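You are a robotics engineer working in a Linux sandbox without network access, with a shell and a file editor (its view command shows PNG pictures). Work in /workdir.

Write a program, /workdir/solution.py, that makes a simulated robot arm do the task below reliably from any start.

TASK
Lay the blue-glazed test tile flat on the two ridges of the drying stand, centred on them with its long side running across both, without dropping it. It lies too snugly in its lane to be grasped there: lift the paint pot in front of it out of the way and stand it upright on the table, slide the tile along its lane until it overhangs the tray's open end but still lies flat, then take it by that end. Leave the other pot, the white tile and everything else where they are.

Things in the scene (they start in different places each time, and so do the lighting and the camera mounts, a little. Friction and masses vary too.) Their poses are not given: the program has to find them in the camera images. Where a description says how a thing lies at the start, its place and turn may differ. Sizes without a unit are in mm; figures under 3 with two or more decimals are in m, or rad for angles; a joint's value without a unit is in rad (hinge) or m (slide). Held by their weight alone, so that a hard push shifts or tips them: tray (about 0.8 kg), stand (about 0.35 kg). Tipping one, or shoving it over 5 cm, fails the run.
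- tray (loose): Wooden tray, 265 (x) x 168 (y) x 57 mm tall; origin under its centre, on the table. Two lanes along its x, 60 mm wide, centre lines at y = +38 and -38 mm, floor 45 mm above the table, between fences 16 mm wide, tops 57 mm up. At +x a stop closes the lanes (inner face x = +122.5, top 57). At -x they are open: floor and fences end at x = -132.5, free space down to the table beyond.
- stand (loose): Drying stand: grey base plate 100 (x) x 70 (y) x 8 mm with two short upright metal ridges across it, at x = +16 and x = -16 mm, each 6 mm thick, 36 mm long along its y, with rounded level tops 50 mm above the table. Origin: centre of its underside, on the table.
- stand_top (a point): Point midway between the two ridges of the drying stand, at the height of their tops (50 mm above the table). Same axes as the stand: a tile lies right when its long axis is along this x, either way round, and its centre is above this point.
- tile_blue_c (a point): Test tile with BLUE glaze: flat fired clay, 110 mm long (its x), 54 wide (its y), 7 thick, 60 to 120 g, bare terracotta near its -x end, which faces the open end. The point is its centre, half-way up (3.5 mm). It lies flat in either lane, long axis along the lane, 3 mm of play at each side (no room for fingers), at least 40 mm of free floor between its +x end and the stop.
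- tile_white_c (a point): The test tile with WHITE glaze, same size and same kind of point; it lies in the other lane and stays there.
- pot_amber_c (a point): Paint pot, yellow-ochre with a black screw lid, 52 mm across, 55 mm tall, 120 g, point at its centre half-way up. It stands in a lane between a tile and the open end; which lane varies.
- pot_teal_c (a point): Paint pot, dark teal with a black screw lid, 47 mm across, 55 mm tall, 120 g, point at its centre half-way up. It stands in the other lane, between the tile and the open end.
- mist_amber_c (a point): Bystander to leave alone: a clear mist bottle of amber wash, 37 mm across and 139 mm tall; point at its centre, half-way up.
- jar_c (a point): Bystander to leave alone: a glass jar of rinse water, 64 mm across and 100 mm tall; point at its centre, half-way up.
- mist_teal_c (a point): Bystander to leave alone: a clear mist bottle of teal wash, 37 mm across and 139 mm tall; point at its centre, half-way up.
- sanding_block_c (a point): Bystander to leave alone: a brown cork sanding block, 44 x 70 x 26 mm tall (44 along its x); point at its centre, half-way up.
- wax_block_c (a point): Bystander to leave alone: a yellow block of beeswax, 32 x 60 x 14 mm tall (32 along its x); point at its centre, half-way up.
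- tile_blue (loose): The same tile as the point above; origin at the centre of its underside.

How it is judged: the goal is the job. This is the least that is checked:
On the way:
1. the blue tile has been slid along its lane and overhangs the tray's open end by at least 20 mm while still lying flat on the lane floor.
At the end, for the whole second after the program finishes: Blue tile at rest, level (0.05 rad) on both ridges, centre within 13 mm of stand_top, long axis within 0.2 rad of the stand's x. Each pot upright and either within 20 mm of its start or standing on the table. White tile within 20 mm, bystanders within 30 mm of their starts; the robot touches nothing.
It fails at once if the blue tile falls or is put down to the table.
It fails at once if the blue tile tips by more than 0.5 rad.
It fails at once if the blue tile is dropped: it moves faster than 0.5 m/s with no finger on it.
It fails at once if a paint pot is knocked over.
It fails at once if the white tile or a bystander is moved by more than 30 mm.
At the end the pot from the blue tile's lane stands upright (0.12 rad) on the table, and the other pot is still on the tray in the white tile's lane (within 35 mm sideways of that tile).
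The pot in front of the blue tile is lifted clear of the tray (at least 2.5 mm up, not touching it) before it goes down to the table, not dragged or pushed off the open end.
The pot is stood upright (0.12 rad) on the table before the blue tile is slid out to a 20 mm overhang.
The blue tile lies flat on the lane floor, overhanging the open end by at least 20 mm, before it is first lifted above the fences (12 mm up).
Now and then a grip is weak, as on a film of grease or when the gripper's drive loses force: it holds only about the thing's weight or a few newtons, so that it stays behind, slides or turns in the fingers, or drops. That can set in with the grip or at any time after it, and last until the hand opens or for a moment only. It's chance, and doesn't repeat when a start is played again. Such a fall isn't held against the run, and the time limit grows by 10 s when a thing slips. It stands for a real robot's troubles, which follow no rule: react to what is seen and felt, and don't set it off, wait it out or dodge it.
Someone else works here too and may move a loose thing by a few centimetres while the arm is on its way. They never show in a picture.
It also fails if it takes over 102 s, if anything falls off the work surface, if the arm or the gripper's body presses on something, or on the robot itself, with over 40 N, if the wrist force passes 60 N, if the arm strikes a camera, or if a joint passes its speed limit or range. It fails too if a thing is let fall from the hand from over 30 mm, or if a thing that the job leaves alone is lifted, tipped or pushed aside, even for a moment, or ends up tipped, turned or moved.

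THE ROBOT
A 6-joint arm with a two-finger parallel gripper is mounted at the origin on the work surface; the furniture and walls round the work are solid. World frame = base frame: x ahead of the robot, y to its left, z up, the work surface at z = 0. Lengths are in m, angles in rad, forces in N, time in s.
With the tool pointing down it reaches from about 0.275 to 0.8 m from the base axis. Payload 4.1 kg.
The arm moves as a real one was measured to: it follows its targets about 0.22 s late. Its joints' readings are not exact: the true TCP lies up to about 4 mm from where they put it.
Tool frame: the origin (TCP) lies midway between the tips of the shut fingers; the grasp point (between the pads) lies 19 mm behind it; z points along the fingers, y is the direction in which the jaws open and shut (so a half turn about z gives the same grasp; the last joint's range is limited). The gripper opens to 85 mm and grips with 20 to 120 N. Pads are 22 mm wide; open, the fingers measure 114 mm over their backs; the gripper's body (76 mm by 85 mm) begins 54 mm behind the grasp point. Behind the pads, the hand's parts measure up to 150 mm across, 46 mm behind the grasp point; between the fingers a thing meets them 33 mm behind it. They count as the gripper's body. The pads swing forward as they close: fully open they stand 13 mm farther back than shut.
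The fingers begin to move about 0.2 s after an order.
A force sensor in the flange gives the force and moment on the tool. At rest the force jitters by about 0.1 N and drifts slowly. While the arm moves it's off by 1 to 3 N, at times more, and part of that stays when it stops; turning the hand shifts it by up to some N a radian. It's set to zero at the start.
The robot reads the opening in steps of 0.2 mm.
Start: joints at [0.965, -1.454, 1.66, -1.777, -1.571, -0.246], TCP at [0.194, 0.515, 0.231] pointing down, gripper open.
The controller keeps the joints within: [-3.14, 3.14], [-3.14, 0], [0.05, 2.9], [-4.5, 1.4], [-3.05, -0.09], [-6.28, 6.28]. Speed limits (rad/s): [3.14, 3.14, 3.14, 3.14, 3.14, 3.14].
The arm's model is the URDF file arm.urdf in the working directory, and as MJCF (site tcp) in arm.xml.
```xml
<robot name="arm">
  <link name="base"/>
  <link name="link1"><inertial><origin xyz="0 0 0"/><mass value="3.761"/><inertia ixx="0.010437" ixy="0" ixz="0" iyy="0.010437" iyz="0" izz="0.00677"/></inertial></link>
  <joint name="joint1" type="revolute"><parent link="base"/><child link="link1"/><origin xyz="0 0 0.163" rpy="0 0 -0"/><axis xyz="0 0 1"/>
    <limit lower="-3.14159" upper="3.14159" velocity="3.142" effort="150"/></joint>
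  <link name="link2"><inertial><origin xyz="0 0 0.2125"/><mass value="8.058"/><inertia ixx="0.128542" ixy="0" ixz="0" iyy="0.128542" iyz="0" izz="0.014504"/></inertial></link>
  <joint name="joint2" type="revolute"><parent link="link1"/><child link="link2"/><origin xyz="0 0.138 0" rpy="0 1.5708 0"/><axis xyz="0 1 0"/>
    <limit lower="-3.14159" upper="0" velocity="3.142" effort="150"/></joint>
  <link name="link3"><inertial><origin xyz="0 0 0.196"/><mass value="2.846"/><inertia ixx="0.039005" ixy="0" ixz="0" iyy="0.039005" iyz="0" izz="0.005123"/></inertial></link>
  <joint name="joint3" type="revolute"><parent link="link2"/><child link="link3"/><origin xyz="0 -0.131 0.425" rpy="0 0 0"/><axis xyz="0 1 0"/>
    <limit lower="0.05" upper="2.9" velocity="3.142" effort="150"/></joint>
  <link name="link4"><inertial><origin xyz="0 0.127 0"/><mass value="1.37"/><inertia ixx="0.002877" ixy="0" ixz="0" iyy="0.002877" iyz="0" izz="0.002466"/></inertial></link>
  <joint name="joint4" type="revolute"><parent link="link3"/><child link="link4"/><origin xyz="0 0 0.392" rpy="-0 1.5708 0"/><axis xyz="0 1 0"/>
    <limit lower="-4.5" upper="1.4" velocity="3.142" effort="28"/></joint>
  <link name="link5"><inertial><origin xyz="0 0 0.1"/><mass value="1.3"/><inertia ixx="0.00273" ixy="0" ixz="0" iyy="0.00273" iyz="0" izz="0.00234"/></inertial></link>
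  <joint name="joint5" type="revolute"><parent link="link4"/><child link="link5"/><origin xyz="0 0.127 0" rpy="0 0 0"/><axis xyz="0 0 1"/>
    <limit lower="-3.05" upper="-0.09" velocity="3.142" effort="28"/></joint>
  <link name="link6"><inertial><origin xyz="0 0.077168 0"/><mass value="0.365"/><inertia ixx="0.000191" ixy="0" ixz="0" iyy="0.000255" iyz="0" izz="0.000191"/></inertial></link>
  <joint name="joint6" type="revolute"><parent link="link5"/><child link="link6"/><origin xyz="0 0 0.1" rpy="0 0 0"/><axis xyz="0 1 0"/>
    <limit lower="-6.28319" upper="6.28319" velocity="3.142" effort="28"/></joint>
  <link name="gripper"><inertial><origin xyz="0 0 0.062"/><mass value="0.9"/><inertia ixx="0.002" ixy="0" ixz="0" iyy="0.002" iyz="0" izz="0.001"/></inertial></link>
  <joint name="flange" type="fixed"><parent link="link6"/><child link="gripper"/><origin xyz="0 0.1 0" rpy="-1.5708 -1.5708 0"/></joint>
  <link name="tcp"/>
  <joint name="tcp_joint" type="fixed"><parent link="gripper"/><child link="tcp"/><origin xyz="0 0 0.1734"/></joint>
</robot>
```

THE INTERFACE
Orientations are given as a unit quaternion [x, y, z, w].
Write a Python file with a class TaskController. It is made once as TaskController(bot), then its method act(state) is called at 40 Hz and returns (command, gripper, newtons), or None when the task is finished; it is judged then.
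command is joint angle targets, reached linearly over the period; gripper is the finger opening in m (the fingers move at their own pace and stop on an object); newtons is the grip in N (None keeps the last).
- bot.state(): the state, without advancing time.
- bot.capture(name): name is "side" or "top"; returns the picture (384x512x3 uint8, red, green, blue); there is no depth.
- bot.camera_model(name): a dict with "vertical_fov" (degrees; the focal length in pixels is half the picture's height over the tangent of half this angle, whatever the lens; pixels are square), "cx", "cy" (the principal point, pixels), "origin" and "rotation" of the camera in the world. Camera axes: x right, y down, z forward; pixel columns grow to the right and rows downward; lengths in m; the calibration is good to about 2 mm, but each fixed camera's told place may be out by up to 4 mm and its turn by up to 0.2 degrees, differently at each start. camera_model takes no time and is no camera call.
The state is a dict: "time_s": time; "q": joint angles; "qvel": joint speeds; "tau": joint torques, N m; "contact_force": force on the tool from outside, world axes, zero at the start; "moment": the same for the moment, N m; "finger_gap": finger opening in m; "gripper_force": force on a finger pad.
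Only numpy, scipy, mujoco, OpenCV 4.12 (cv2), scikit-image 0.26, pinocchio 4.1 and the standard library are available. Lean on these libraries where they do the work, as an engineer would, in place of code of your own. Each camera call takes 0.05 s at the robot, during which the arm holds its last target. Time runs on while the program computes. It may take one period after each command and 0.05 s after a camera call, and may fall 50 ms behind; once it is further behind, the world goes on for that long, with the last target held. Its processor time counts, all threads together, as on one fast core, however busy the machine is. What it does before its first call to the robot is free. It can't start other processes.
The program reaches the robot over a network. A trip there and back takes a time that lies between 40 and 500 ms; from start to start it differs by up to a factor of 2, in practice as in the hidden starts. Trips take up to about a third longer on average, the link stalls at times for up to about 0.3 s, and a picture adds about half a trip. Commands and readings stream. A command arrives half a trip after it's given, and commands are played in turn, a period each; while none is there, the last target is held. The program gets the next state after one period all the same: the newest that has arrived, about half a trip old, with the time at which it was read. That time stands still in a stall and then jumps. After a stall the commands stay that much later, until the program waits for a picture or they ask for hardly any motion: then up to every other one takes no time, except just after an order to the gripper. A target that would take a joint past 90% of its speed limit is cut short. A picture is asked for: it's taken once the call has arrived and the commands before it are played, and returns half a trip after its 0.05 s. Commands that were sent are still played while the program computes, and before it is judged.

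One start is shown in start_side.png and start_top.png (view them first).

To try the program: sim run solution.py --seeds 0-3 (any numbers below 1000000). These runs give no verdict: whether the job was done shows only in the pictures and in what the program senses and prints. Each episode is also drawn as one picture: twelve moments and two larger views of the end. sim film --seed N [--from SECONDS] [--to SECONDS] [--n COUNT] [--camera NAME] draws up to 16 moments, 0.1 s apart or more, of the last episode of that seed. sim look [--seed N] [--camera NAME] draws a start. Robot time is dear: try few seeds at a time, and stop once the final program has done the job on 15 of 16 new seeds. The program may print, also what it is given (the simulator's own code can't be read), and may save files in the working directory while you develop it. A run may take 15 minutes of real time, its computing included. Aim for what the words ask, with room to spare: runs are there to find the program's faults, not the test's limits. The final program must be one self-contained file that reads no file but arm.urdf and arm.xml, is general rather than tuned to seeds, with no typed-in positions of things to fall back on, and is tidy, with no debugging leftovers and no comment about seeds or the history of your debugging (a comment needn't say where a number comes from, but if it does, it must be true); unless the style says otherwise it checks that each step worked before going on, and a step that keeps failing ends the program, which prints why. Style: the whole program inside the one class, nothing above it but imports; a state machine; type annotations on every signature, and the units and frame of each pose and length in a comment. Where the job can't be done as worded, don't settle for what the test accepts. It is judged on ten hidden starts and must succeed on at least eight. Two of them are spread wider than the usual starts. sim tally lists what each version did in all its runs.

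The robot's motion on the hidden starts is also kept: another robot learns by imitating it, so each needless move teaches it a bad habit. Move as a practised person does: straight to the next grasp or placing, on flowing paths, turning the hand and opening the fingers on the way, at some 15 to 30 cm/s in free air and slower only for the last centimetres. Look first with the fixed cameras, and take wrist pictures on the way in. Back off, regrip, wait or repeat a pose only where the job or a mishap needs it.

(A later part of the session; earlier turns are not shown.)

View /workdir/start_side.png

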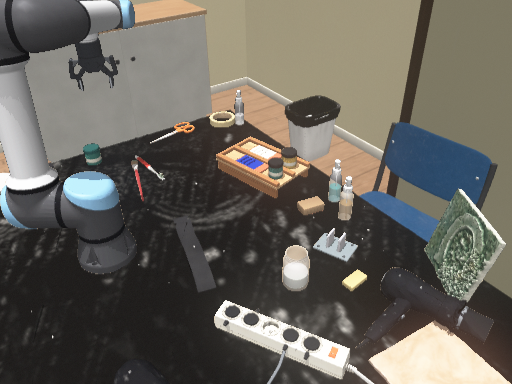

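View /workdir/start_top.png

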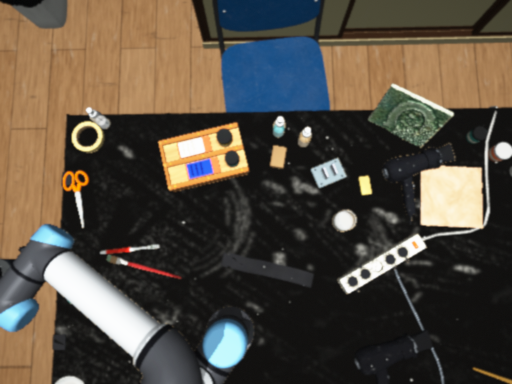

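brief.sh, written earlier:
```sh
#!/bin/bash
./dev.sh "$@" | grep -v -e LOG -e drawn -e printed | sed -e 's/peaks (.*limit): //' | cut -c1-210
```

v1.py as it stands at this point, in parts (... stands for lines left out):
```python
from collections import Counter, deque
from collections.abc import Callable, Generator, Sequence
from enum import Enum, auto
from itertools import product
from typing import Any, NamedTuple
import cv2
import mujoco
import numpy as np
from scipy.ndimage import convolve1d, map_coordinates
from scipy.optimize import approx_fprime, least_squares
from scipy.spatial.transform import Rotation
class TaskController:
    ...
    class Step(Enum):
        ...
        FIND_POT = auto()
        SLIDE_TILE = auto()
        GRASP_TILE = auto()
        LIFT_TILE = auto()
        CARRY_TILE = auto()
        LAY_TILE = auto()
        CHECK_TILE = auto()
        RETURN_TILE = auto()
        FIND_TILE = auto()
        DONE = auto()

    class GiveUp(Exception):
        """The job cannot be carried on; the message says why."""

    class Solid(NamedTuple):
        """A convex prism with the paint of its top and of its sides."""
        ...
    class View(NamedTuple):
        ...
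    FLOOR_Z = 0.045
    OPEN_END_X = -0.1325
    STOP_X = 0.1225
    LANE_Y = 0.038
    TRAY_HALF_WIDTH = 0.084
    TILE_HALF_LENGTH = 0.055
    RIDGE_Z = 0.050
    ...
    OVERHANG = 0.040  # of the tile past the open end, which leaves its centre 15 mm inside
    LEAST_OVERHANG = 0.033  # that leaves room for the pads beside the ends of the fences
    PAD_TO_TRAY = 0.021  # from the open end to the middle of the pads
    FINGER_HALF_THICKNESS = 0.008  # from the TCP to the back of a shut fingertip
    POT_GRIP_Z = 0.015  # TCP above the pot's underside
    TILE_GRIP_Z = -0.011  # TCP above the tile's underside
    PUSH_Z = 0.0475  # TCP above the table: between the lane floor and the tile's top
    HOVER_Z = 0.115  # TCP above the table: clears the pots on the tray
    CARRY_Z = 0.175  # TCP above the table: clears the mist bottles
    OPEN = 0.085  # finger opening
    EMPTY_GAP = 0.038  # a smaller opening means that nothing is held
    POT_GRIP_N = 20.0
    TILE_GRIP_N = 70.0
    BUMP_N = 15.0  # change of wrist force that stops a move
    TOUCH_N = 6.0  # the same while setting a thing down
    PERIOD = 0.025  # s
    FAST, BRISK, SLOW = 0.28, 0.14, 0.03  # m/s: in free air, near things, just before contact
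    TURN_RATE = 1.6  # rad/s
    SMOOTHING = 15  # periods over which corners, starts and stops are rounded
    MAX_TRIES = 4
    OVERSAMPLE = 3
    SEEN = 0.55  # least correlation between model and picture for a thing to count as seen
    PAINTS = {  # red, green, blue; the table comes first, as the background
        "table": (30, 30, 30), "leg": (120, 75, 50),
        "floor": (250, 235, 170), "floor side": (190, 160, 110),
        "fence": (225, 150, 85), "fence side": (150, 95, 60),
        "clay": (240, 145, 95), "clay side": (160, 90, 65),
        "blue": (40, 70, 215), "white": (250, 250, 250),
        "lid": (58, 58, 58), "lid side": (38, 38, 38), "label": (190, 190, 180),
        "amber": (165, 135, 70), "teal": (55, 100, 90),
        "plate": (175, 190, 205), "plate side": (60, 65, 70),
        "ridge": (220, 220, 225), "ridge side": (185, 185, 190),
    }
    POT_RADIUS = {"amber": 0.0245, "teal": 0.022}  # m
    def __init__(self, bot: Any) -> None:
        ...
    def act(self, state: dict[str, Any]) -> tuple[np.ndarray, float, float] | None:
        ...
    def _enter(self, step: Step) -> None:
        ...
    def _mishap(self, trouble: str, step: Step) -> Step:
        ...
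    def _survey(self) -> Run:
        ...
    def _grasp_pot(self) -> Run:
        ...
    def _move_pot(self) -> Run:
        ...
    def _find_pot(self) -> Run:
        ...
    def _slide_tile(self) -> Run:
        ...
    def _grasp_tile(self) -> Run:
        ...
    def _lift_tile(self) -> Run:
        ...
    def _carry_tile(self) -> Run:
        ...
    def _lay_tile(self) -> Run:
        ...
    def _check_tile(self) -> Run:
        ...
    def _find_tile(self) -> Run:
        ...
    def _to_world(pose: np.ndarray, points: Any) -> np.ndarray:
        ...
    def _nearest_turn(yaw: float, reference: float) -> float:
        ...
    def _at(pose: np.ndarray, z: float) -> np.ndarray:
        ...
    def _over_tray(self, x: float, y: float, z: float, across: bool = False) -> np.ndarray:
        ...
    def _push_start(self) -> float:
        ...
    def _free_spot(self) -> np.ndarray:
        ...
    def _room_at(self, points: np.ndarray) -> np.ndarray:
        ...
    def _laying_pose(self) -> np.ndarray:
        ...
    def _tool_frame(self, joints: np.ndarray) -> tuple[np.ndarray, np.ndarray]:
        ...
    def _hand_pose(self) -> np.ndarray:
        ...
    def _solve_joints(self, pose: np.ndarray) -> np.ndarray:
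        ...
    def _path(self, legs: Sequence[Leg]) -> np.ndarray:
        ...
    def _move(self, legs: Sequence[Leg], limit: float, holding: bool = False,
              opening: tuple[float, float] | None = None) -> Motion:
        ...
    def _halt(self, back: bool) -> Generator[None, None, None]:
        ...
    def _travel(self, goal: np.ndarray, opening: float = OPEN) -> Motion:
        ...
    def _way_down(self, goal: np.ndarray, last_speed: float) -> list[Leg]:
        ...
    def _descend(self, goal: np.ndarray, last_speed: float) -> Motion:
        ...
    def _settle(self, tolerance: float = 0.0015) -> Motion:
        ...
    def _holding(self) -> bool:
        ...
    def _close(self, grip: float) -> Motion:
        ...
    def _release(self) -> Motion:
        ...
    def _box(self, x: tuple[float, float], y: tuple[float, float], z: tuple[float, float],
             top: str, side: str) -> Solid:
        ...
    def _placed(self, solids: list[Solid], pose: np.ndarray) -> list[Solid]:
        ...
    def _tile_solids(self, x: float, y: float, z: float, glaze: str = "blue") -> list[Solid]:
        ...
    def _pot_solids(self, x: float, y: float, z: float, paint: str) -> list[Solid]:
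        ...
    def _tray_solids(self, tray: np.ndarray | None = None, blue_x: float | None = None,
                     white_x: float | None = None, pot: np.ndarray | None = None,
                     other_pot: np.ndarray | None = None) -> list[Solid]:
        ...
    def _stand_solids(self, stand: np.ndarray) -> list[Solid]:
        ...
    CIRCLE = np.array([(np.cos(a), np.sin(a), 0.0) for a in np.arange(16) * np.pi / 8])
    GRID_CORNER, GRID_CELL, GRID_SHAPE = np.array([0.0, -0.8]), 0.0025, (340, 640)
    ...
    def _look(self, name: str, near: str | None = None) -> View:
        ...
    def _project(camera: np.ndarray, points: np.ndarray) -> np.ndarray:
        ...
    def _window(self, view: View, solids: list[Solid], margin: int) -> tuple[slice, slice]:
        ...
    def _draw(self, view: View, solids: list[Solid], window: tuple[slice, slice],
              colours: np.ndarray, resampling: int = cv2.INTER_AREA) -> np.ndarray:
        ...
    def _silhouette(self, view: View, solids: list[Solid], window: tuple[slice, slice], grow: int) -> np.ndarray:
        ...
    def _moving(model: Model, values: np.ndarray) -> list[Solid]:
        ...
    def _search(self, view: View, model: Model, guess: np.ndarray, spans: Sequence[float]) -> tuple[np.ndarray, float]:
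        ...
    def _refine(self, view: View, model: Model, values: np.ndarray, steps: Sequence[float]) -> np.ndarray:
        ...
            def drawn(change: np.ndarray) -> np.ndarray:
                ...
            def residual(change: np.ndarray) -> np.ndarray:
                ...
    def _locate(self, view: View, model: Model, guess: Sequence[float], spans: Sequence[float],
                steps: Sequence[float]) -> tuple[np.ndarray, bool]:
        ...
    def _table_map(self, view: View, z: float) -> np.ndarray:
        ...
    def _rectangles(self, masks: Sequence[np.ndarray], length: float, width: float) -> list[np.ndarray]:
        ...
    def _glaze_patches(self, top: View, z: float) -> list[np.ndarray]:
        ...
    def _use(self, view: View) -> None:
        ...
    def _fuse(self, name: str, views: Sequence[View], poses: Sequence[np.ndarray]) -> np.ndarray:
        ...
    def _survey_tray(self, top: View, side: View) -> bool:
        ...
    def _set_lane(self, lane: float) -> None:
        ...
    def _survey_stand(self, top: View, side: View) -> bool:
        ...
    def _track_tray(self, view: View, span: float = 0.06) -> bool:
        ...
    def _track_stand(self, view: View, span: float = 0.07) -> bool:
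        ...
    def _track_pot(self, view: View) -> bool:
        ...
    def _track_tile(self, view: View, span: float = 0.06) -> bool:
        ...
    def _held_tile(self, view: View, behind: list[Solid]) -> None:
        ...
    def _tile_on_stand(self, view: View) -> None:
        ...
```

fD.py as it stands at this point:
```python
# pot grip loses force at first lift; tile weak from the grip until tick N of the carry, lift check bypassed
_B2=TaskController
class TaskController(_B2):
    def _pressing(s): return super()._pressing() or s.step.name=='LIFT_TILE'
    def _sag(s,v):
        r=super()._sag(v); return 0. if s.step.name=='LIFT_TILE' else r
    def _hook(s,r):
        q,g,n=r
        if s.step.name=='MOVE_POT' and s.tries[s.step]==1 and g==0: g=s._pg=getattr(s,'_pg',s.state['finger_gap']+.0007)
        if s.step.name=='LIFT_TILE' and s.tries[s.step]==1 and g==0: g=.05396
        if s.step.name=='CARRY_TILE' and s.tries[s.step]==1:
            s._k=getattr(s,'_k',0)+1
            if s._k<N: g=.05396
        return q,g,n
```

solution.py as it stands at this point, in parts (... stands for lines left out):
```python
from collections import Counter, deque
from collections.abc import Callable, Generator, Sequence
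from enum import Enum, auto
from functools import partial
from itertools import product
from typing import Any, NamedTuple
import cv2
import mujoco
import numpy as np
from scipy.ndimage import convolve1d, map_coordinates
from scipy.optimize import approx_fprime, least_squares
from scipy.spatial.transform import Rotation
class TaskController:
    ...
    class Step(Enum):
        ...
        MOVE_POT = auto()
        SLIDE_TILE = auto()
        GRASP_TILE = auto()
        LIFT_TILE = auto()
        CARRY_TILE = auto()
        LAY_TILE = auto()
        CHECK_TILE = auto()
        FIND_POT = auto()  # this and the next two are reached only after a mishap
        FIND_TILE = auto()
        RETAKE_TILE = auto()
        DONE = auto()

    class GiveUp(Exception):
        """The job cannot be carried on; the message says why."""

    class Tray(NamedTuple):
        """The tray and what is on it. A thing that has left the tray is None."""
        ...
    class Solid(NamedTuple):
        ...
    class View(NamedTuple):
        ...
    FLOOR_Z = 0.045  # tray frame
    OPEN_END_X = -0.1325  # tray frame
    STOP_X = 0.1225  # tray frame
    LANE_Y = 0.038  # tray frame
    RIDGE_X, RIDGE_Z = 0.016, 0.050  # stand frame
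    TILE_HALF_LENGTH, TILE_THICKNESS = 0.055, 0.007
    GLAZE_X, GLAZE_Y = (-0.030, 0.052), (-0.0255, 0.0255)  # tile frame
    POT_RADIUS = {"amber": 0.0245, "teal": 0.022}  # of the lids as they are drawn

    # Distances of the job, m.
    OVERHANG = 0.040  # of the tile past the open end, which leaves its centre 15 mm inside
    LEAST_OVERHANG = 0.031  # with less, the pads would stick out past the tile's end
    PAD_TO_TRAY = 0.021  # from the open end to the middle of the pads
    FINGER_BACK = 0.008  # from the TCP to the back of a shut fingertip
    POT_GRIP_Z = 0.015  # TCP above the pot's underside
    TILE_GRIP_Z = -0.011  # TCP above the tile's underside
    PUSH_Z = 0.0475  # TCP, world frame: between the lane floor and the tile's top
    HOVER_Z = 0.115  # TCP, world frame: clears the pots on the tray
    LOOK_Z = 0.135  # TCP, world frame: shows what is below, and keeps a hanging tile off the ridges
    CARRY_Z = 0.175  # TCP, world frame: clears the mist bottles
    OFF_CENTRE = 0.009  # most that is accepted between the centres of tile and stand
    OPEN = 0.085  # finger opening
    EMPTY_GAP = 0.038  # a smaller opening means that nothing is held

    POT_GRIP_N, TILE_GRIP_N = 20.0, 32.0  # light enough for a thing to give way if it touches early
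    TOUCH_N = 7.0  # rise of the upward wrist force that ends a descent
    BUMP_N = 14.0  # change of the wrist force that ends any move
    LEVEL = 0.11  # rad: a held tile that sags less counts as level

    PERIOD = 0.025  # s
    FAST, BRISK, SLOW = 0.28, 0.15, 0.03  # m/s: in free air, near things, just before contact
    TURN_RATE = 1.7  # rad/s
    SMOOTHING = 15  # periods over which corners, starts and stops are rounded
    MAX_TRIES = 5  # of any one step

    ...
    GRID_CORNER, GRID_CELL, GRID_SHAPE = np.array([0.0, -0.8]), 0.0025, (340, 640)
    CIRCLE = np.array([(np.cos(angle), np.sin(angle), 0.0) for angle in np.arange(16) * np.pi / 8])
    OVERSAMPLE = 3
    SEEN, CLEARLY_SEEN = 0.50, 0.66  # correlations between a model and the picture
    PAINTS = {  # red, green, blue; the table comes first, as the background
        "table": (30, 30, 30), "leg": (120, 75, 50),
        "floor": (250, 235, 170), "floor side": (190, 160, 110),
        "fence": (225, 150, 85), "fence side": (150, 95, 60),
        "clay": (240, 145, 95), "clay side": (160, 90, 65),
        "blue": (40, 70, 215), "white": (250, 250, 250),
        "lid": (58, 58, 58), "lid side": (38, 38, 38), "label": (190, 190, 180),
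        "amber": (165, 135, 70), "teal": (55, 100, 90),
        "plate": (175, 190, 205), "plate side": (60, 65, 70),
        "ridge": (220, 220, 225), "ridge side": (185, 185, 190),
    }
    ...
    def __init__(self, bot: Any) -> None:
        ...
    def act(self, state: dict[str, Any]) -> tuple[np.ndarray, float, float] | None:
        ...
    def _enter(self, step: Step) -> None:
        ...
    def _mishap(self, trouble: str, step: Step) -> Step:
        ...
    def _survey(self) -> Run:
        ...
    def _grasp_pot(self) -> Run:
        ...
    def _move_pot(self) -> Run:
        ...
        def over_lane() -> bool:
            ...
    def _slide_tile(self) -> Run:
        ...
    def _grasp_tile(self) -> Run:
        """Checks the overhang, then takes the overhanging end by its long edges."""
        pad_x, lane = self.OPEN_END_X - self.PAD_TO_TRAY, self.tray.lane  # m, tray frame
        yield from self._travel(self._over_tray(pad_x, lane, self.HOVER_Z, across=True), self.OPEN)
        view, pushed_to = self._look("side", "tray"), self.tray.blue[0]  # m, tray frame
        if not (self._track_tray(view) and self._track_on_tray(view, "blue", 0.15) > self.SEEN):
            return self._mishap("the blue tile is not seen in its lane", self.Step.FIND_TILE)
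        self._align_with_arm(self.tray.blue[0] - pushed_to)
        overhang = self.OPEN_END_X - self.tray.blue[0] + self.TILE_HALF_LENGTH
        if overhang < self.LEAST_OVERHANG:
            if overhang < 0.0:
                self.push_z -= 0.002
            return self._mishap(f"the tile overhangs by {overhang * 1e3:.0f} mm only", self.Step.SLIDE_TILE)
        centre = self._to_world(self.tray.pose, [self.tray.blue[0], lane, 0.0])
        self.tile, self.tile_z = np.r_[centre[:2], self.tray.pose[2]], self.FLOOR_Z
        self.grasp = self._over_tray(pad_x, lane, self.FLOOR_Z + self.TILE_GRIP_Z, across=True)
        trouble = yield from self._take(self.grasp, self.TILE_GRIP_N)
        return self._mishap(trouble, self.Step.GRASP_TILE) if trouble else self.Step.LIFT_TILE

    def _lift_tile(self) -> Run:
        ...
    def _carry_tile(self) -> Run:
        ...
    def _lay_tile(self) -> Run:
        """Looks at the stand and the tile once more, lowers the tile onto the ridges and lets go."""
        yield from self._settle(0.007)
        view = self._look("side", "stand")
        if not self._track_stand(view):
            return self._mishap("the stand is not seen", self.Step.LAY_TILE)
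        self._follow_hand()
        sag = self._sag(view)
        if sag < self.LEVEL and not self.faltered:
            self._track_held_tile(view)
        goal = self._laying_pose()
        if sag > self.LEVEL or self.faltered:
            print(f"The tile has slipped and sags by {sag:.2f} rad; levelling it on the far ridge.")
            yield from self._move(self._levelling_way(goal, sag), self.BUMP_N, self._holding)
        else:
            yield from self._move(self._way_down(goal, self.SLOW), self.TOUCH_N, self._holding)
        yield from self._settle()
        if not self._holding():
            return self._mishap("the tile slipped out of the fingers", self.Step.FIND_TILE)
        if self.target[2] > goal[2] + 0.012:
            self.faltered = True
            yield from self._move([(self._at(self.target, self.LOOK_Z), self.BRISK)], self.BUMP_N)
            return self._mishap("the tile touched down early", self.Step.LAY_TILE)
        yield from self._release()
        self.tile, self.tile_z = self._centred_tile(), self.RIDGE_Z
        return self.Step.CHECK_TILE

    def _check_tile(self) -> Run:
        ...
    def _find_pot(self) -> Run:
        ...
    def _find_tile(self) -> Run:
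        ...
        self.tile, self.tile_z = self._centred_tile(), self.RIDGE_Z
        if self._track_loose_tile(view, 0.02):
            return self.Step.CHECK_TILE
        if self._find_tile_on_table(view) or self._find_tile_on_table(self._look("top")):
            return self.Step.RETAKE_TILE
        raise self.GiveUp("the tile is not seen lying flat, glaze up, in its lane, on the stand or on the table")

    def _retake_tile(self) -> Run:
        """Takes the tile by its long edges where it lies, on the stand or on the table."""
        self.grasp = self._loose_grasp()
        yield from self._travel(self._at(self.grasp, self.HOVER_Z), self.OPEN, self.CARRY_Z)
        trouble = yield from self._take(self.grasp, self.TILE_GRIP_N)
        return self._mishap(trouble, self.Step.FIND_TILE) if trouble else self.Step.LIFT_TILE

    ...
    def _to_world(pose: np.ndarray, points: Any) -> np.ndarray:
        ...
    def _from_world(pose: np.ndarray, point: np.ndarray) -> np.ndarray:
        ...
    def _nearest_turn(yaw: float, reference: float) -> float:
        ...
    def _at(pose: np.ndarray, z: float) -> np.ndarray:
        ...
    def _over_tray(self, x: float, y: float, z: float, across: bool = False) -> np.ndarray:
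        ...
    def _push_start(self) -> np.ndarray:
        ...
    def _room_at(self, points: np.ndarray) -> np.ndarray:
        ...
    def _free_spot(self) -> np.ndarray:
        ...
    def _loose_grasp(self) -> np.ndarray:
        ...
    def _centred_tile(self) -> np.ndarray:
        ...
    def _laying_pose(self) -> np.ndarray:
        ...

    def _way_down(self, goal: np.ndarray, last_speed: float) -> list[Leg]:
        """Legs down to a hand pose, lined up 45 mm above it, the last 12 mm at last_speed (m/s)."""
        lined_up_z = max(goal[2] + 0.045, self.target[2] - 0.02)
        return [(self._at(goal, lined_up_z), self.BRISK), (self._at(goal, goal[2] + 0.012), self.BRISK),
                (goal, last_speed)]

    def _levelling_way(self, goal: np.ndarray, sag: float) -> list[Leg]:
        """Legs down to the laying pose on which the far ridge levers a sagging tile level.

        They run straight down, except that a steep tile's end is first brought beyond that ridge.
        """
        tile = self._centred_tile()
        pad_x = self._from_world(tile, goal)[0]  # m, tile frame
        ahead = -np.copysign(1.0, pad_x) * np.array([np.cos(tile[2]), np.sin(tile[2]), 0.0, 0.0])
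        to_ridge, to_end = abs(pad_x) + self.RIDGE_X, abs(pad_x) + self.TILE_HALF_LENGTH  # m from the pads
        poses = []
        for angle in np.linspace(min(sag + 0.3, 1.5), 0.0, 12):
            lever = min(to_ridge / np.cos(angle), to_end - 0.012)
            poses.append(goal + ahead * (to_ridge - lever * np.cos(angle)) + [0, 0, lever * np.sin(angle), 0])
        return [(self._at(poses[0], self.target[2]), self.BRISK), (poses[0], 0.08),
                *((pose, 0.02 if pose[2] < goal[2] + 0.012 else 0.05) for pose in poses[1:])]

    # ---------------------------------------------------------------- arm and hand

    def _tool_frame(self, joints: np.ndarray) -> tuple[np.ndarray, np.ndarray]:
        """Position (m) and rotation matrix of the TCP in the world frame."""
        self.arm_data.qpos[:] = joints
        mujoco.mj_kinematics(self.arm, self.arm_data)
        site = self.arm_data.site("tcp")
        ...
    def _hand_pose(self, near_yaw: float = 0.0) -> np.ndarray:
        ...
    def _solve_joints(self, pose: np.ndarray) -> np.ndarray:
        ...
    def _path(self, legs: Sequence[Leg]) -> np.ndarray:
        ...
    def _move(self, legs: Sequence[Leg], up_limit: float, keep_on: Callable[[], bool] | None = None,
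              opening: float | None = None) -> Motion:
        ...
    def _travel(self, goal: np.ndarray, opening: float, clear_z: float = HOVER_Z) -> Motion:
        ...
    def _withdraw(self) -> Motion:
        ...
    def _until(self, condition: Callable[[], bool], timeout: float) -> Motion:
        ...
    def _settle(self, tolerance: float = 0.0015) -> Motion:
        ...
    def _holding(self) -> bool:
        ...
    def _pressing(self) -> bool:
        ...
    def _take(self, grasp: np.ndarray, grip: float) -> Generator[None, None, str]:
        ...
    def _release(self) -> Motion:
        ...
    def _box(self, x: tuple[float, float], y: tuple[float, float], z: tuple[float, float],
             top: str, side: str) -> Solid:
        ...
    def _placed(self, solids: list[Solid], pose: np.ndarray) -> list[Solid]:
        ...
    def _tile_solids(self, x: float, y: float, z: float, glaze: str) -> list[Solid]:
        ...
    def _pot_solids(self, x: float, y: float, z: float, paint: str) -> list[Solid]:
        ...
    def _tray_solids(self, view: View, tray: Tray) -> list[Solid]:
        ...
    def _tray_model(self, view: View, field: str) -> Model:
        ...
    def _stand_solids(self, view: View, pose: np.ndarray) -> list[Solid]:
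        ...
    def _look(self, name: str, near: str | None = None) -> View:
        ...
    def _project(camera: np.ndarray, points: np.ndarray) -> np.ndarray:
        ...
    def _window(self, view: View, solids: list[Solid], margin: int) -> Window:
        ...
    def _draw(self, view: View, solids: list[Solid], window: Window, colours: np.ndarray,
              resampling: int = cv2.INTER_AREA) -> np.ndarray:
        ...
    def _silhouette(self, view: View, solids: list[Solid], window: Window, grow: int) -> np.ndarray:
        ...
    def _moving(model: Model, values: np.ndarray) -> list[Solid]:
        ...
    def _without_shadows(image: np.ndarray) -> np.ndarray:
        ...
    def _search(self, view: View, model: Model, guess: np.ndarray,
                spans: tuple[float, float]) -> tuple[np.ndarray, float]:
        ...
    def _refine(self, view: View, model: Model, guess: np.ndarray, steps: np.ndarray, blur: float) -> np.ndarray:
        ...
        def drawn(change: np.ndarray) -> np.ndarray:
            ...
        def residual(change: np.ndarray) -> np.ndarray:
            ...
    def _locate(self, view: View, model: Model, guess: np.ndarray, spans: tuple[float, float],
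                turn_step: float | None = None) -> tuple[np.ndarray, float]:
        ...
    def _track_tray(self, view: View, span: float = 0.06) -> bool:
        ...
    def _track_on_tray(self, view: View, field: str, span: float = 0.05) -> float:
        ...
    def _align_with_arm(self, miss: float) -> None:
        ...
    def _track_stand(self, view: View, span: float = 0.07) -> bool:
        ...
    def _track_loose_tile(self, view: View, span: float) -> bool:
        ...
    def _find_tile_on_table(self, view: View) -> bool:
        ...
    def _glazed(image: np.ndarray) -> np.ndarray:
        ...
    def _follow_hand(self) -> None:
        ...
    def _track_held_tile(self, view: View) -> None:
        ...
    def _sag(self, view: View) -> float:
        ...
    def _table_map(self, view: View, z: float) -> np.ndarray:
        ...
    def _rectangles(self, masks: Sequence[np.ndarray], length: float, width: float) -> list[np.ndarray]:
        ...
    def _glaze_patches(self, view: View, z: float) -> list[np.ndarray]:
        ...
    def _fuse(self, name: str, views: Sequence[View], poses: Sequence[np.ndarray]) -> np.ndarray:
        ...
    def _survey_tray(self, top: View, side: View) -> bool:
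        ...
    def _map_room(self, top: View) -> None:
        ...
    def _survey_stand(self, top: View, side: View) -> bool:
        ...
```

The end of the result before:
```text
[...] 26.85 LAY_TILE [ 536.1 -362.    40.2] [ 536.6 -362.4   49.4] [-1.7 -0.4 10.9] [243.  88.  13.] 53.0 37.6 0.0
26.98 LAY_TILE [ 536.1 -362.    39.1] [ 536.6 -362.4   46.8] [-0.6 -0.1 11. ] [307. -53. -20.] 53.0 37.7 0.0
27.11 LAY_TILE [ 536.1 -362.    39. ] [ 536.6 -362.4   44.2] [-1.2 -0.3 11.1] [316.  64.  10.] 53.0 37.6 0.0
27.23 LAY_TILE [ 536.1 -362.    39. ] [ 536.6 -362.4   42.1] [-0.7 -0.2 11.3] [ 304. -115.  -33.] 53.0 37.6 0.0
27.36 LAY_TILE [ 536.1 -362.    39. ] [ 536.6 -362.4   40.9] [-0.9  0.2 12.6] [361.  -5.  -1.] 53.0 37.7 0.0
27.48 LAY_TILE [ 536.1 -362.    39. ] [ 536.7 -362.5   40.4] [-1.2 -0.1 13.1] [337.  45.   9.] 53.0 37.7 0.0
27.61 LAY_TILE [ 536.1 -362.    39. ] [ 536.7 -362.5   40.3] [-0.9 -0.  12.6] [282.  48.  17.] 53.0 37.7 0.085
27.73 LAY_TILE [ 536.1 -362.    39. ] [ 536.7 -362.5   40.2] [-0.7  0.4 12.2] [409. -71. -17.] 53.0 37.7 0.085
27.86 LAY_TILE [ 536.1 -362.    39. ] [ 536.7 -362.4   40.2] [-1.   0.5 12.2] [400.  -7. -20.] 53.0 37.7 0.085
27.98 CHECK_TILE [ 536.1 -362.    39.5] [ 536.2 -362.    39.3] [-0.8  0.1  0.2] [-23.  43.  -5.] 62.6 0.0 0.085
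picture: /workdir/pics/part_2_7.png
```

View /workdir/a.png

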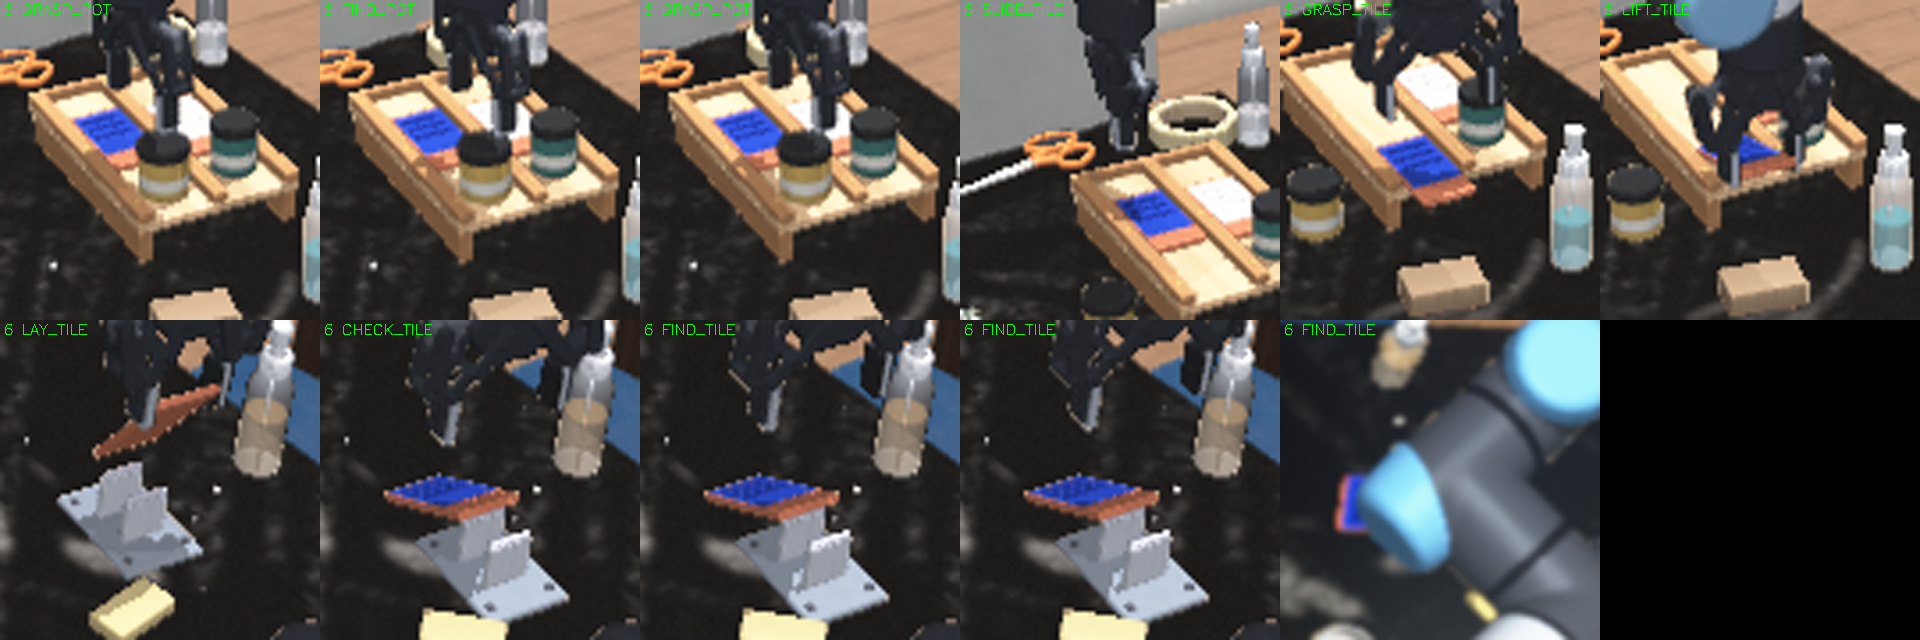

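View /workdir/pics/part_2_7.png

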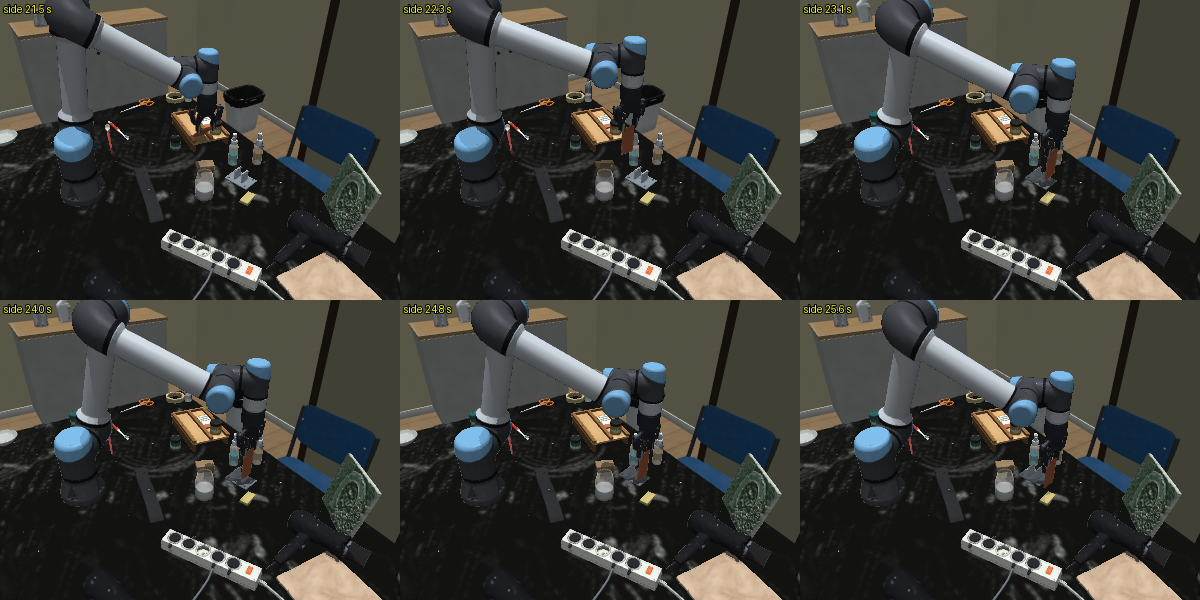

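```bash
cd /workdir; python - <<'E'
s=open('solution.py').read()
def rep(a,b,n=1):
    global s
    assert s.count(a)==n,(a,s.count(a))
    s=s.replace(a,b)
i=s.index("    def _levelling_way"); j=s.index("    # ---------------------------------------------------------------- arm and hand")
s=s[:i]+s[j:]
rep('''        if sag < self.LEVEL and not self.faltered:
            self._track_held_tile(view)
        goal = self._laying_pose()
        if sag > self.LEVEL or self.faltered:
            print(f"The tile has slipped and sags by {sag:.2f} rad; levelling it on the far ridge.")
            yield from self._move(self._levelling_way(goal, sag), self.BUMP_N, self._holding)
        else:
            yield from self._move(self._way_down(goal, self.SLOW), self.TOUCH_N, self._holding)
''','''        if sag > self.STEEP:
            return self._mishap("the tile has turned in the fingers and hangs down", self.Step.RETURN_TILE)
        if sag > self.LEVEL or self.faltered:
            print(f"The tile has slipped and sags by {sag:.2f} rad; the far ridge will lever it level.")
            goal = self._laying_pose()
            yield from self._move([(self._at(goal, goal[2] + 0.06), self.BRISK),
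                                   (self._at(goal, goal[2] + 0.015), 0.05), (goal, 0.02)], self.BUMP_N, self._holding)
        else:
            self._track_held_tile(view)
            goal = self._laying_pose()
            yield from self._move(self._way_down(goal, self.SLOW), self.TOUCH_N, self._holding)
''')
rep('''    def _retake_tile(self)''','''    def _return_tile(self) -> Run:
        """Takes a hanging tile back and swings it down flat about its low end, in its lane."""
        if np.linalg.norm(self._from_world(self.tile, self.grasp)) < 0.028:
            raise self.GiveUp("the tile hangs in a grip that does not fit the lane")
        radius, high_z = 0.10, self.CARRY_Z + 0.065  # m: a little over the hanging length; TCP, world frame
        arc = [self._over_tray(self.PAD_X + radius * (1 - np.cos(angle)), self.tray.lane,
                               self.FLOOR_Z + self.TILE_GRIP_Z + radius * np.sin(angle), across=True)
               for angle in np.linspace(np.pi / 2, 0.0, 14)]
        yield from self._move([(self._at(self.target, high_z), 0.2), (self._at(arc[0], high_z), 0.2),
                               (self._at(arc[0], arc[0][2] + 0.02), self.BRISK),
                               *((pose, 0.035) for pose in arc)], self.BUMP_N, self._holding)
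        yield from self._settle()
        return self.Step.FIND_TILE

    def _retake_tile(self)''')
rep("        RETAKE_TILE = auto()\n","        RETURN_TILE = auto()\n        RETAKE_TILE = auto()\n")
rep("this and the next two","this and the next three")
rep("    PAD_TO_TRAY = 0.021  # from the open end to the middle of the pads\n","    PAD_X = OPEN_END_X - 0.021  # tray frame: the middle of the pads when they take the tile\n")
rep("        pad_x, lane = self.OPEN_END_X - self.PAD_TO_TRAY, self.tray.lane  # m, tray frame\n","        lane = self.tray.lane\n")
rep("self._over_tray(pad_x, lane","self._over_tray(self.PAD_X, lane",2)
rep("    LEVEL = 0.11  # rad: a held tile that sags less counts as level\n","    LEVEL, STEEP = 0.10, 0.55  # rad: sag of a held tile that is ignored, and that the stand can still level\n")
open('solution.py','w').write(s)
E
for a in "6 17" "7 999"; do set -- $a; (echo "N=$2"; cat fD.py | sed "s/if s.step.name=='MOVE_POT'.*//; s/return 0. if s.step.name=='LIFT_TILE'/return 0. if s.step.name=='LIFT_TILE' and s.tries[s.step]==1/"; echo "TaskController._hook0=TaskController._hook
def _h(s,r):
    q,g,n=s._hook0(r)
    if N==999 and g==0 and s.step.name in('LAY_TILE','RETURN_TILE') and s.tries[s.Step.CARRY_TILE]==1: g=.05396
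    return q,g,n
TaskController._hook=_h") > f.py; ./brief.sh $1 f.py | grep -v -e SURVEY  -e SLIDE -e POT| sed 's/tray.*stand/ /'; done
```

```text
seed 6: ran (40.57 s, 0.7 s of it while the program computed)
  {'wrist_N': 15.93, 'joint_speed': 0.6}
    14.8 GRASP_TILE done:   [541.0, -326.3, 1434.4] [0.77, 0.92] gap 53.0 F 37
    15.8 LIFT_TILE done:   [541.0, -326.3, 1434.4] ['sag 0.27'] gap 53.9 F 1
    18.5 CARRY_TILE done:   [541.0, -326.3, 1434.4] [] gap 53.0 F 36
    19.0 s, LAY_TILE: the tile has turned in the fingers and hangs down.
    19.0 LAY_TILE done:   [541.0, -326.5, 1431.6] [0.81, 'sag 1.57'] gap 53.0 F 36
    28.6 RETURN_TILE done:   [541.0, -326.5, 1431.6] [] gap 53.0 F 36
    29.9 FIND_TILE done:   [541.0, -326.5, 1431.6] [0.75, 0.91] gap 85.0 F 0
    32.2 GRASP_TILE done:   [541.0, -326.5, 1431.6] [0.78, 0.95] gap 53.0 F 37
    33.2 LIFT_TILE done:   [541.0, -326.5, 1431.6] ['sag 0.03'] gap 53.0 F 37
    35.9 CARRY_TILE done:   [541.0, -326.5, 1431.6] [] gap 53.0 F 37
    38.2 LAY_TILE done:   [541.0, -326.4, 1432.0] [0.8, 'sag 0.03'] gap 57.7 F 0
    The tile lies on the stand, 1.7 mm and 0.002 rad off.
    39.2 CHECK_TILE done:   [541.0, -326.4, 1432.0] [0.86] gap 85.0 F 0
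1 run
seed 7: ran (38.33 s, 0.68 s of it while the program computed)
  {'wrist_N': 5.86, 'joint_speed': 0.61}
    15.2 GRASP_TILE done:   [511.7, -237.9, 1842.4] [0.74, 0.85] gap 53.0 F 39
    16.2 LIFT_TILE done:   [511.7, -237.9, 1842.4] ['sag 0.21'] gap 53.9 F 2
    18.1 CARRY_TILE done:   [511.7, -237.9, 1842.4] [] gap 53.9 F 1
    18.5 s, LAY_TILE: the tile has turned in the fingers and hangs down.
    18.5 LAY_TILE done:   [511.4, -238.0, 1861.2] [0.63, 0.37, 0.44, 0.55, 0.46, 0.39, 0.39, 'sag 1.57'] gap 53.9 F 1
    27.1 RETURN_TILE done:   [511.4, -238.0, 1861.2] [] gap 53.9 F 2
    28.5 FIND_TILE done:   [511.4, -238.0, 1861.2] [0.75, 0.85] gap 85.0 F 0
    30.8 GRASP_TILE done:   [511.4, -238.0, 1861.2] [0.76, 0.87] gap 53.0 F 39
    31.8 LIFT_TILE done:   [511.4, -238.0, 1861.2] ['sag 0.00'] gap 53.0 F 36
    33.8 CARRY_TILE done:   [511.4, -238.0, 1861.2] [] gap 53.0 F 36
    36.0 LAY_TILE done:   [511.9, -237.8, 1874.7] [0.67, 'sag 0.03'] gap 56.7 F 0
    The tile lies on the stand, 3.0 mm and 0.000 rad off.
    37.0 CHECK_TILE done:   [511.9, -237.8, 1874.7] [0.84] gap 85.0 F 0
1 run
```

```bash
cd /workdir; cat > fE.py <<'E'
_B2=TaskController
class TaskController(_B2):
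    def _track_held_tile(s,v):
        super()._track_held_tile(v)
        if s.tries[s.step]==1: s.tile=np.r_[s._to_world(s.tile,[-.009,.006,0])[:2],s.tile[2]]
    def _hook(s,r):
        q,g,n=r
        if s.step.name=='MOVE_POT' and s.tries[s.step]==1 and g==0:
            if s.target[2]<.04: s._k=getattr(s,'_k',0)+1
            if 0<getattr(s,'_k',0)<4: g=.06
        return q,g,n
E
./brief.sh 12-13 fE.py | sed 's/tray.*stand/ /'; sed -n 135,345p solution.py
```

```text
seed 12: ran (42.05 s, 0.67 s of it while the program computed)
  {'wrist_N': 45.49, 'joint_speed': 0.61}
    0.4 SURVEY done:   [488.8, -337.9, 1271.2] 0.038 gap 85.4 F 0
    4.6 GRASP_POT done:   [488.8, -337.9, 1271.2] [0.77, 0.87] gap 49.2 F 20
    6.2 s, MOVE_POT: the grip on the pot gave way, so it was put back.
    6.2 MOVE_POT done:   [488.8, -337.9, 1271.2] [] gap 49.0 F 25
    7.5 FIND_POT done:   [488.8, -337.9, 1271.2] [0.79, 0.93] gap 85.0 F 0
    9.7 GRASP_POT done:   [488.8, -337.9, 1271.2] [0.78, 0.92] gap 49.2 F 20
    10.9 s, MOVE_POT: the grip on the pot gave way, so it was put back.
    10.9 MOVE_POT done:   [488.8, -337.9, 1271.2] [] gap 49.6 F 4
    12.3 FIND_POT done:   [488.8, -337.9, 1271.2] [0.78, 0.92] gap 85.0 F 0
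    14.5 GRASP_POT done:   [488.8, -337.9, 1271.2] [0.78, 0.92] gap 49.2 F 20
    17.1 MOVE_POT done:   [488.8, -337.9, 1271.2] [] gap 55.2 F 0
    21.4 SLIDE_TILE done:   [488.8, -337.9, 1271.2] [0.87, 0.92] gap -0.0 F 0
    24.8 GRASP_TILE done:   [488.8, -337.9, 1271.2] [0.73, 0.9] gap 53.2 F 34
    25.8 LIFT_TILE done:   [488.8, -337.9, 1271.2] ['sag 0.00'] gap 53.2 F 34
    28.6 CARRY_TILE done:   [488.8, -337.9, 1271.2] [] gap 53.2 F 34
    31.2 LAY_TILE done:   [488.8, -337.8, 1272.5] [0.88, 'sag 0.00'] gap 57.9 F 0
    32.4 s, CHECK_TILE: the tile lies 11 mm and -0.02 rad off.
    32.4 CHECK_TILE done:   [488.8, -337.8, 1272.5] [0.86] gap 85.0 F 0
    34.9 RETAKE_TILE done:   [488.8, -337.8, 1272.5] [] gap 53.2 F 33
    35.9 LIFT_TILE done:   [488.8, -337.8, 1272.5] ['sag 0.00'] gap 53.0 F 34
    36.9 CARRY_TILE done:   [488.8, -337.8, 1272.5] [] gap 53.0 F 34
    39.5 LAY_TILE done:   [488.8, -337.8, 1273.4] [0.87, 'sag 0.00'] gap 57.7 F 0
    The tile lies on the stand, 1.6 mm and 0.030 rad off.
    40.6 CHECK_TILE done:   [488.8, -337.8, 1273.4] [0.85] gap 85.0 F 0
seed 13: ran (32.64 s, 0.51 s of it while the program computed)
  {'wrist_N': 34.24, 'joint_speed': 0.59}
    0.3 SURVEY done:   [480.7, -279.2, 1192.3] -0.038 gap 85.4 F 0
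    4.6 GRASP_POT done:   [480.7, -279.2, 1192.3] [0.86, 0.9] gap 49.2 F 20
    7.9 s, MOVE_POT: the pot touched down early.
    7.9 MOVE_POT done:   [480.7, -279.2, 1192.3] [] gap 52.8 F 0
    8.9 FIND_POT done:   [480.7, -279.2, 1192.3] [0.74, 0.58, 0.85] gap 85.0 F 0
    12.8 SLIDE_TILE done:   [480.7, -279.2, 1192.3] [0.85, 0.94] gap -0.0 F 0
    16.3 GRASP_TILE done:   [480.7, -279.2, 1192.3] [0.83, 0.88] gap 53.0 F 39
    17.3 LIFT_TILE done:   [480.7, -279.2, 1192.3] ['sag 0.00'] gap 53.0 F 36
    19.9 CARRY_TILE done:   [480.7, -279.2, 1192.3] [] gap 53.0 F 36
    22.3 LAY_TILE done:   [481.2, -276.3, 1222.7] [0.69, 'sag 0.00'] gap 56.7 F 0
    23.5 s, CHECK_TILE: the tile lies 9 mm and -0.01 rad off.
    23.5 CHECK_TILE done:   [481.2, -276.3, 1222.7] [0.86] gap 85.0 F 0
    26.0 RETAKE_TILE done:   [481.2, -276.3, 1222.7] [] gap 53.2 F 34
    27.1 LIFT_TILE done:   [481.2, -276.3, 1222.7] ['sag 0.00'] gap 53.0 F 34
    28.1 CARRY_TILE done:   [481.2, -276.3, 1222.7] [] gap 53.0 F 34
    30.3 LAY_TILE done:   [480.7, -277.0, 1234.1] [0.67, 'sag 0.00'] gap 60.3 F 0
    The tile lies on the stand, 2.3 mm and 0.022 rad off.
    31.3 CHECK_TILE done:   [480.7, -277.0, 1234.1] [0.88] gap 85.0 F 0
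2 run
    grasp: np.ndarray  # hand pose that holds the tile in that pose

    def __init__(self, bot: Any) -> None:
        cv2.setNumThreads(1)
        self.arm = mujoco.MjModel.from_xml_path("arm.xml")
        self.arm_data = mujoco.MjData(self.arm)
        self.palette = np.array(list(self.PAINTS.values()), np.uint8)

        self.bot = bot
        self.state: dict[str, Any] = bot.state()
        self.joints = np.array(self.state["q"], float)  # last joint targets
        self.target = self._hand_pose()  # commanded hand pose
        self.opening, self.grip = self.OPEN, self.POT_GRIP_N
        self.faltered = False  # whether the present grip has lost its force at any time
        self.push_z = self.PUSH_Z
        self.side_error: dict[str, np.ndarray] = {}  # m, world frame: as seen from the side less true

        self.step = self.Step.SURVEY
        self.run = self._survey()
        self.tries = Counter([self.step])
        self.trouble = ""

    # ---------------------------------------------------------------- the state machine

    def act(self, state: dict[str, Any]) -> tuple[np.ndarray, float, float] | None:
        """Advances the present step by one period and returns the order for the robot."""
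        self.state = state
        try:
            while self.step is not self.Step.DONE:
                try:
                    next(self.run)
                except StopIteration as end:
                    self._enter(end.value)
                else:
                    self.joints = self._solve_joints(self.target)
                    return self.joints, self.opening, self.grip
        except self.GiveUp as reason:
            print(f"Gave up in {self.step.name}: {reason}.")
        return None

    def _enter(self, step: Step) -> None:
        self.step = step
        self.tries[step] += 1
        if self.tries[step] > self.MAX_TRIES:
            raise self.GiveUp(f"{self.MAX_TRIES} tries were not enough; in the last, {self.trouble}")
        if step is not self.Step.DONE:
            self.run = getattr(self, "_" + step.name.lower())()

    def _mishap(self, trouble: str, step: Step) -> Step:
        """Reports what went wrong and passes on the step that deals with it."""
        self.trouble = trouble
        print(f"{self.state['time_s']:.1f} s, {self.step.name}: {trouble}.")
        return step

    def _survey(self) -> Run:
        """Finds the tray, what is on it, the stand and the free parts of the table."""
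        top, side = self._look("top"), self._look("side")
        if not (self._survey_tray(top, side) and self._survey_stand(top, side)):
            yield
            return self._mishap("the tray or the stand is not seen", self.Step.SURVEY)
        return self.Step.GRASP_POT

    def _grasp_pot(self) -> Run:
        """Takes the pot from above, with the jaws along the lane and so away from the other pot."""
        yield from self._travel(self._over_tray(*self.tray.pot, self.HOVER_Z), self.OPEN)
        view = self._look("side", "tray")
        if not (self._track_tray(view) and self._track_on_tray(view, "pot") > self.SEEN):
            return self._mishap("the pot is not seen in its lane", self.Step.FIND_POT)
        trouble = yield from self._take(self._over_tray(*self.tray.pot, self.FLOOR_Z + self.POT_GRIP_Z),
                                        self.POT_GRIP_N)
        return self._mishap(trouble, self.Step.GRASP_POT) if trouble else self.Step.MOVE_POT

    def _move_pot(self) -> Run:
        """Lifts the pot over the fences, or over the other pot, and stands it beside the tray."""
        start, spot = self.target, self._free_spot()
        lift_z = start[2] + (0.075 if spot[1] * self.tray.lane < 0 else 0.055)
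        down = self._over_tray(*spot, self.POT_GRIP_Z)

        def over_lane() -> bool:
            return np.linalg.norm((self.target - start)[:2]) < 0.01

        yield from self._move([(self._at(start, lift_z), self.BRISK), (self._at(down, lift_z), self.FAST),
                               *self._way_down(down, self.SLOW)], self.TOUCH_N,
                              lambda: self._pressing() if over_lane() else self._holding())
        if over_lane() and self._holding():
            yield from self._move([(self._at(start, start[2] + 0.008), self.BRISK), (start, self.SLOW)],
                                  self.TOUCH_N, self._holding)
            yield from self._settle()
            return self._mishap("the grip on the pot gave way, so it was put back", self.Step.FIND_POT)
        yield from self._settle()
        if not self._holding():
            return self._mishap("the pot slipped out of the fingers", self.Step.FIND_POT)
        yield from self._release()
        if np.linalg.norm((self.target - down)[:3]) > 0.005:
            return self._mishap("the pot touched down early", self.Step.FIND_POT)
        self.tray = self.tray._replace(pot=None)
        return self.Step.SLIDE_TILE

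    def _slide_tile(self) -> Run:
        """Puts the shut fingertips down behind the tile and pushes it out over the open end."""
        yield from self._travel(self._at(self._push_start(), 0.09), 0.0)
        view = self._look("side", "tray")
        if not (self._track_tray(view) and self._track_on_tray(view, "blue") > self.SEEN):
            return self._mishap("the blue tile is not seen in its lane", self.Step.FIND_TILE)
        centre_x = self.OPEN_END_X - self.OVERHANG + self.TILE_HALF_LENGTH  # m, tray frame
        end = self._over_tray(centre_x + self.TILE_HALF_LENGTH + self.FINGER_BACK, self.tray.lane, self.push_z)
        if not (yield from self._move([*self._way_down(self._push_start(), self.SLOW), (end, 0.11)], self.TOUCH_N)):
            if self.target[2] < self.push_z + 0.003:
                self.push_z += 0.002
            return self._mishap("the fingertips met something", self.Step.SLIDE_TILE)
        self.tray = self.tray._replace(blue=np.array([centre_x, self.tray.lane]))
        return self.Step.GRASP_TILE

    def _grasp_tile(self) -> Run:
        """Checks the overhang, then takes the overhanging end by its long edges."""
        lane = self.tray.lane
        yield from self._travel(self._over_tray(self.PAD_X, lane, self.HOVER_Z, across=True), self.OPEN)
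        view, pushed_to = self._look("side", "tray"), self.tray.blue[0]  # m, tray frame
        if not (self._track_tray(view) and self._track_on_tray(view, "blue", 0.15) > self.SEEN):
            return self._mishap("the blue tile is not seen in its lane", self.Step.FIND_TILE)
        self._align_with_arm(self.tray.blue[0] - pushed_to)
        overhang = self.OPEN_END_X - self.tray.blue[0] + self.TILE_HALF_LENGTH
        if overhang < self.LEAST_OVERHANG:
            if overhang < 0.0:
                self.push_z -= 0.002
            return self._mishap(f"the tile overhangs by {overhang * 1e3:.0f} mm only", self.Step.SLIDE_TILE)
        centre = self._to_world(self.tray.pose, [self.tray.blue[0], lane, 0.0])
        self.tile, self.tile_z = np.r_[centre[:2], self.tray.pose[2]], self.FLOOR_Z
        self.grasp = self._over_tray(self.PAD_X, lane, self.FLOOR_Z + self.TILE_GRIP_Z, across=True)
        trouble = yield from self._take(self.grasp, self.TILE_GRIP_N)
        return self._mishap(trouble, self.Step.GRASP_TILE) if trouble else self.Step.LIFT_TILE

    def _lift_tile(self) -> Run:
        """Raises the tile a little, and puts it back for a new grip unless it comes up level."""
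        start = self.grasp
        yield from self._move([(self._at(start, start[2] + 0.027), 0.09)], self.BUMP_N)
        yield from self._settle(0.008)
        view = self._look("side", "tray")
        self._follow_hand()
        sag = self._sag(view)
        if not self._holding():
            return self._mishap("the tile stayed behind", self.Step.FIND_TILE)
        if sag > self.LEVEL or not self._pressing():
            yield from self._move([(start, self.SLOW)], self.BUMP_N)
            yield from self._settle()
            return self._mishap(f"the grip is weak and the tile sags by {sag:.2f} rad", self.Step.FIND_TILE)
        return self.Step.CARRY_TILE

    def _carry_tile(self) -> Run:
        """Carries the tile over the bystanders to above the stand."""
        above = self._laying_pose()
        arrived = yield from self._move([(self._at(self.target, self.CARRY_Z), 0.24),
                                         (self._at(above, self.CARRY_Z), self.FAST),
                                         (self._at(above, self.LOOK_Z), 0.2)], self.BUMP_N, self._holding)
        if not self._holding():
            return self._mishap("the tile slipped out of the fingers", self.Step.FIND_TILE)
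        if not arrived:
            return self._mishap("the hand met something", self.Step.CARRY_TILE)
        return self.Step.LAY_TILE

    def _lay_tile(self) -> Run:
        """Looks at the stand and the tile once more, lowers the tile onto the ridges and lets go."""
        yield from self._settle(0.007)
        view = self._look("side", "stand")
        if not self._track_stand(view):
            return self._mishap("the stand is not seen", self.Step.LAY_TILE)
        self._follow_hand()
        sag = self._sag(view)
        if sag > self.STEEP:
            return self._mishap("the tile has turned in the fingers and hangs down", self.Step.RETURN_TILE)
        if sag > self.LEVEL or self.faltered:
            print(f"The tile has slipped and sags by {sag:.2f} rad; the far ridge will lever it level.")
            goal = self._laying_pose()
            yield from self._move([(self._at(goal, goal[2] + 0.06), self.BRISK),
                                   (self._at(goal, goal[2] + 0.015), 0.05), (goal, 0.02)], self.BUMP_N, self._holding)
        else:
            self._track_held_tile(view)
            goal = self._laying_pose()
            yield from self._move(self._way_down(goal, self.SLOW), self.TOUCH_N, self._holding)
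        yield from self._settle()
        if not self._holding():
            return self._mishap("the tile slipped out of the fingers", self.Step.FIND_TILE)
        if self.target[2] > goal[2] + 0.012:
            self.faltered = True
            yield from self._move([(self._at(self.target, self.LOOK_Z), self.BRISK)], self.BUMP_N)
            return self._mishap("the tile touched down early", self.Step.LAY_TILE)
        yield from self._release()
        self.tile, self.tile_z = self._centred_tile(), self.RIDGE_Z
        return self.Step.CHECK_TILE

    def _check_tile(self) -> Run:
        """Withdraws the hand and checks that the tile lies centred on the stand."""
        yield from self._withdraw()
        if not self._track_loose_tile(self._look("side", "stand"), 0.03):
            return self._mishap("the tile is not seen on the stand", self.Step.FIND_TILE)
        error = self.tile - self._centred_tile()
        offset = np.linalg.norm(error[:2])
        if offset > self.OFF_CENTRE or abs(error[2]) > 0.14:
            return self._mishap(f"the tile lies {offset * 1e3:.0f} mm and {error[2]:.2f} rad off",
                                self.Step.RETAKE_TILE)
        print(f"The tile lies on the stand, {offset * 1e3:.1f} mm and {abs(error[2]):.3f} rad off.")
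        return self.Step.DONE

    def _find_pot(self) -> Run:
        """Looks for the pot in its lane and on the table under the hand."""
        yield from self._withdraw()
        view = self._look("side", "tray")
        self._track_tray(view)
        known = self.tray
        if self._track_on_tray(view, "pot", 0.08) > self.CLEARLY_SEEN:
            return self.Step.GRASP_POT
```

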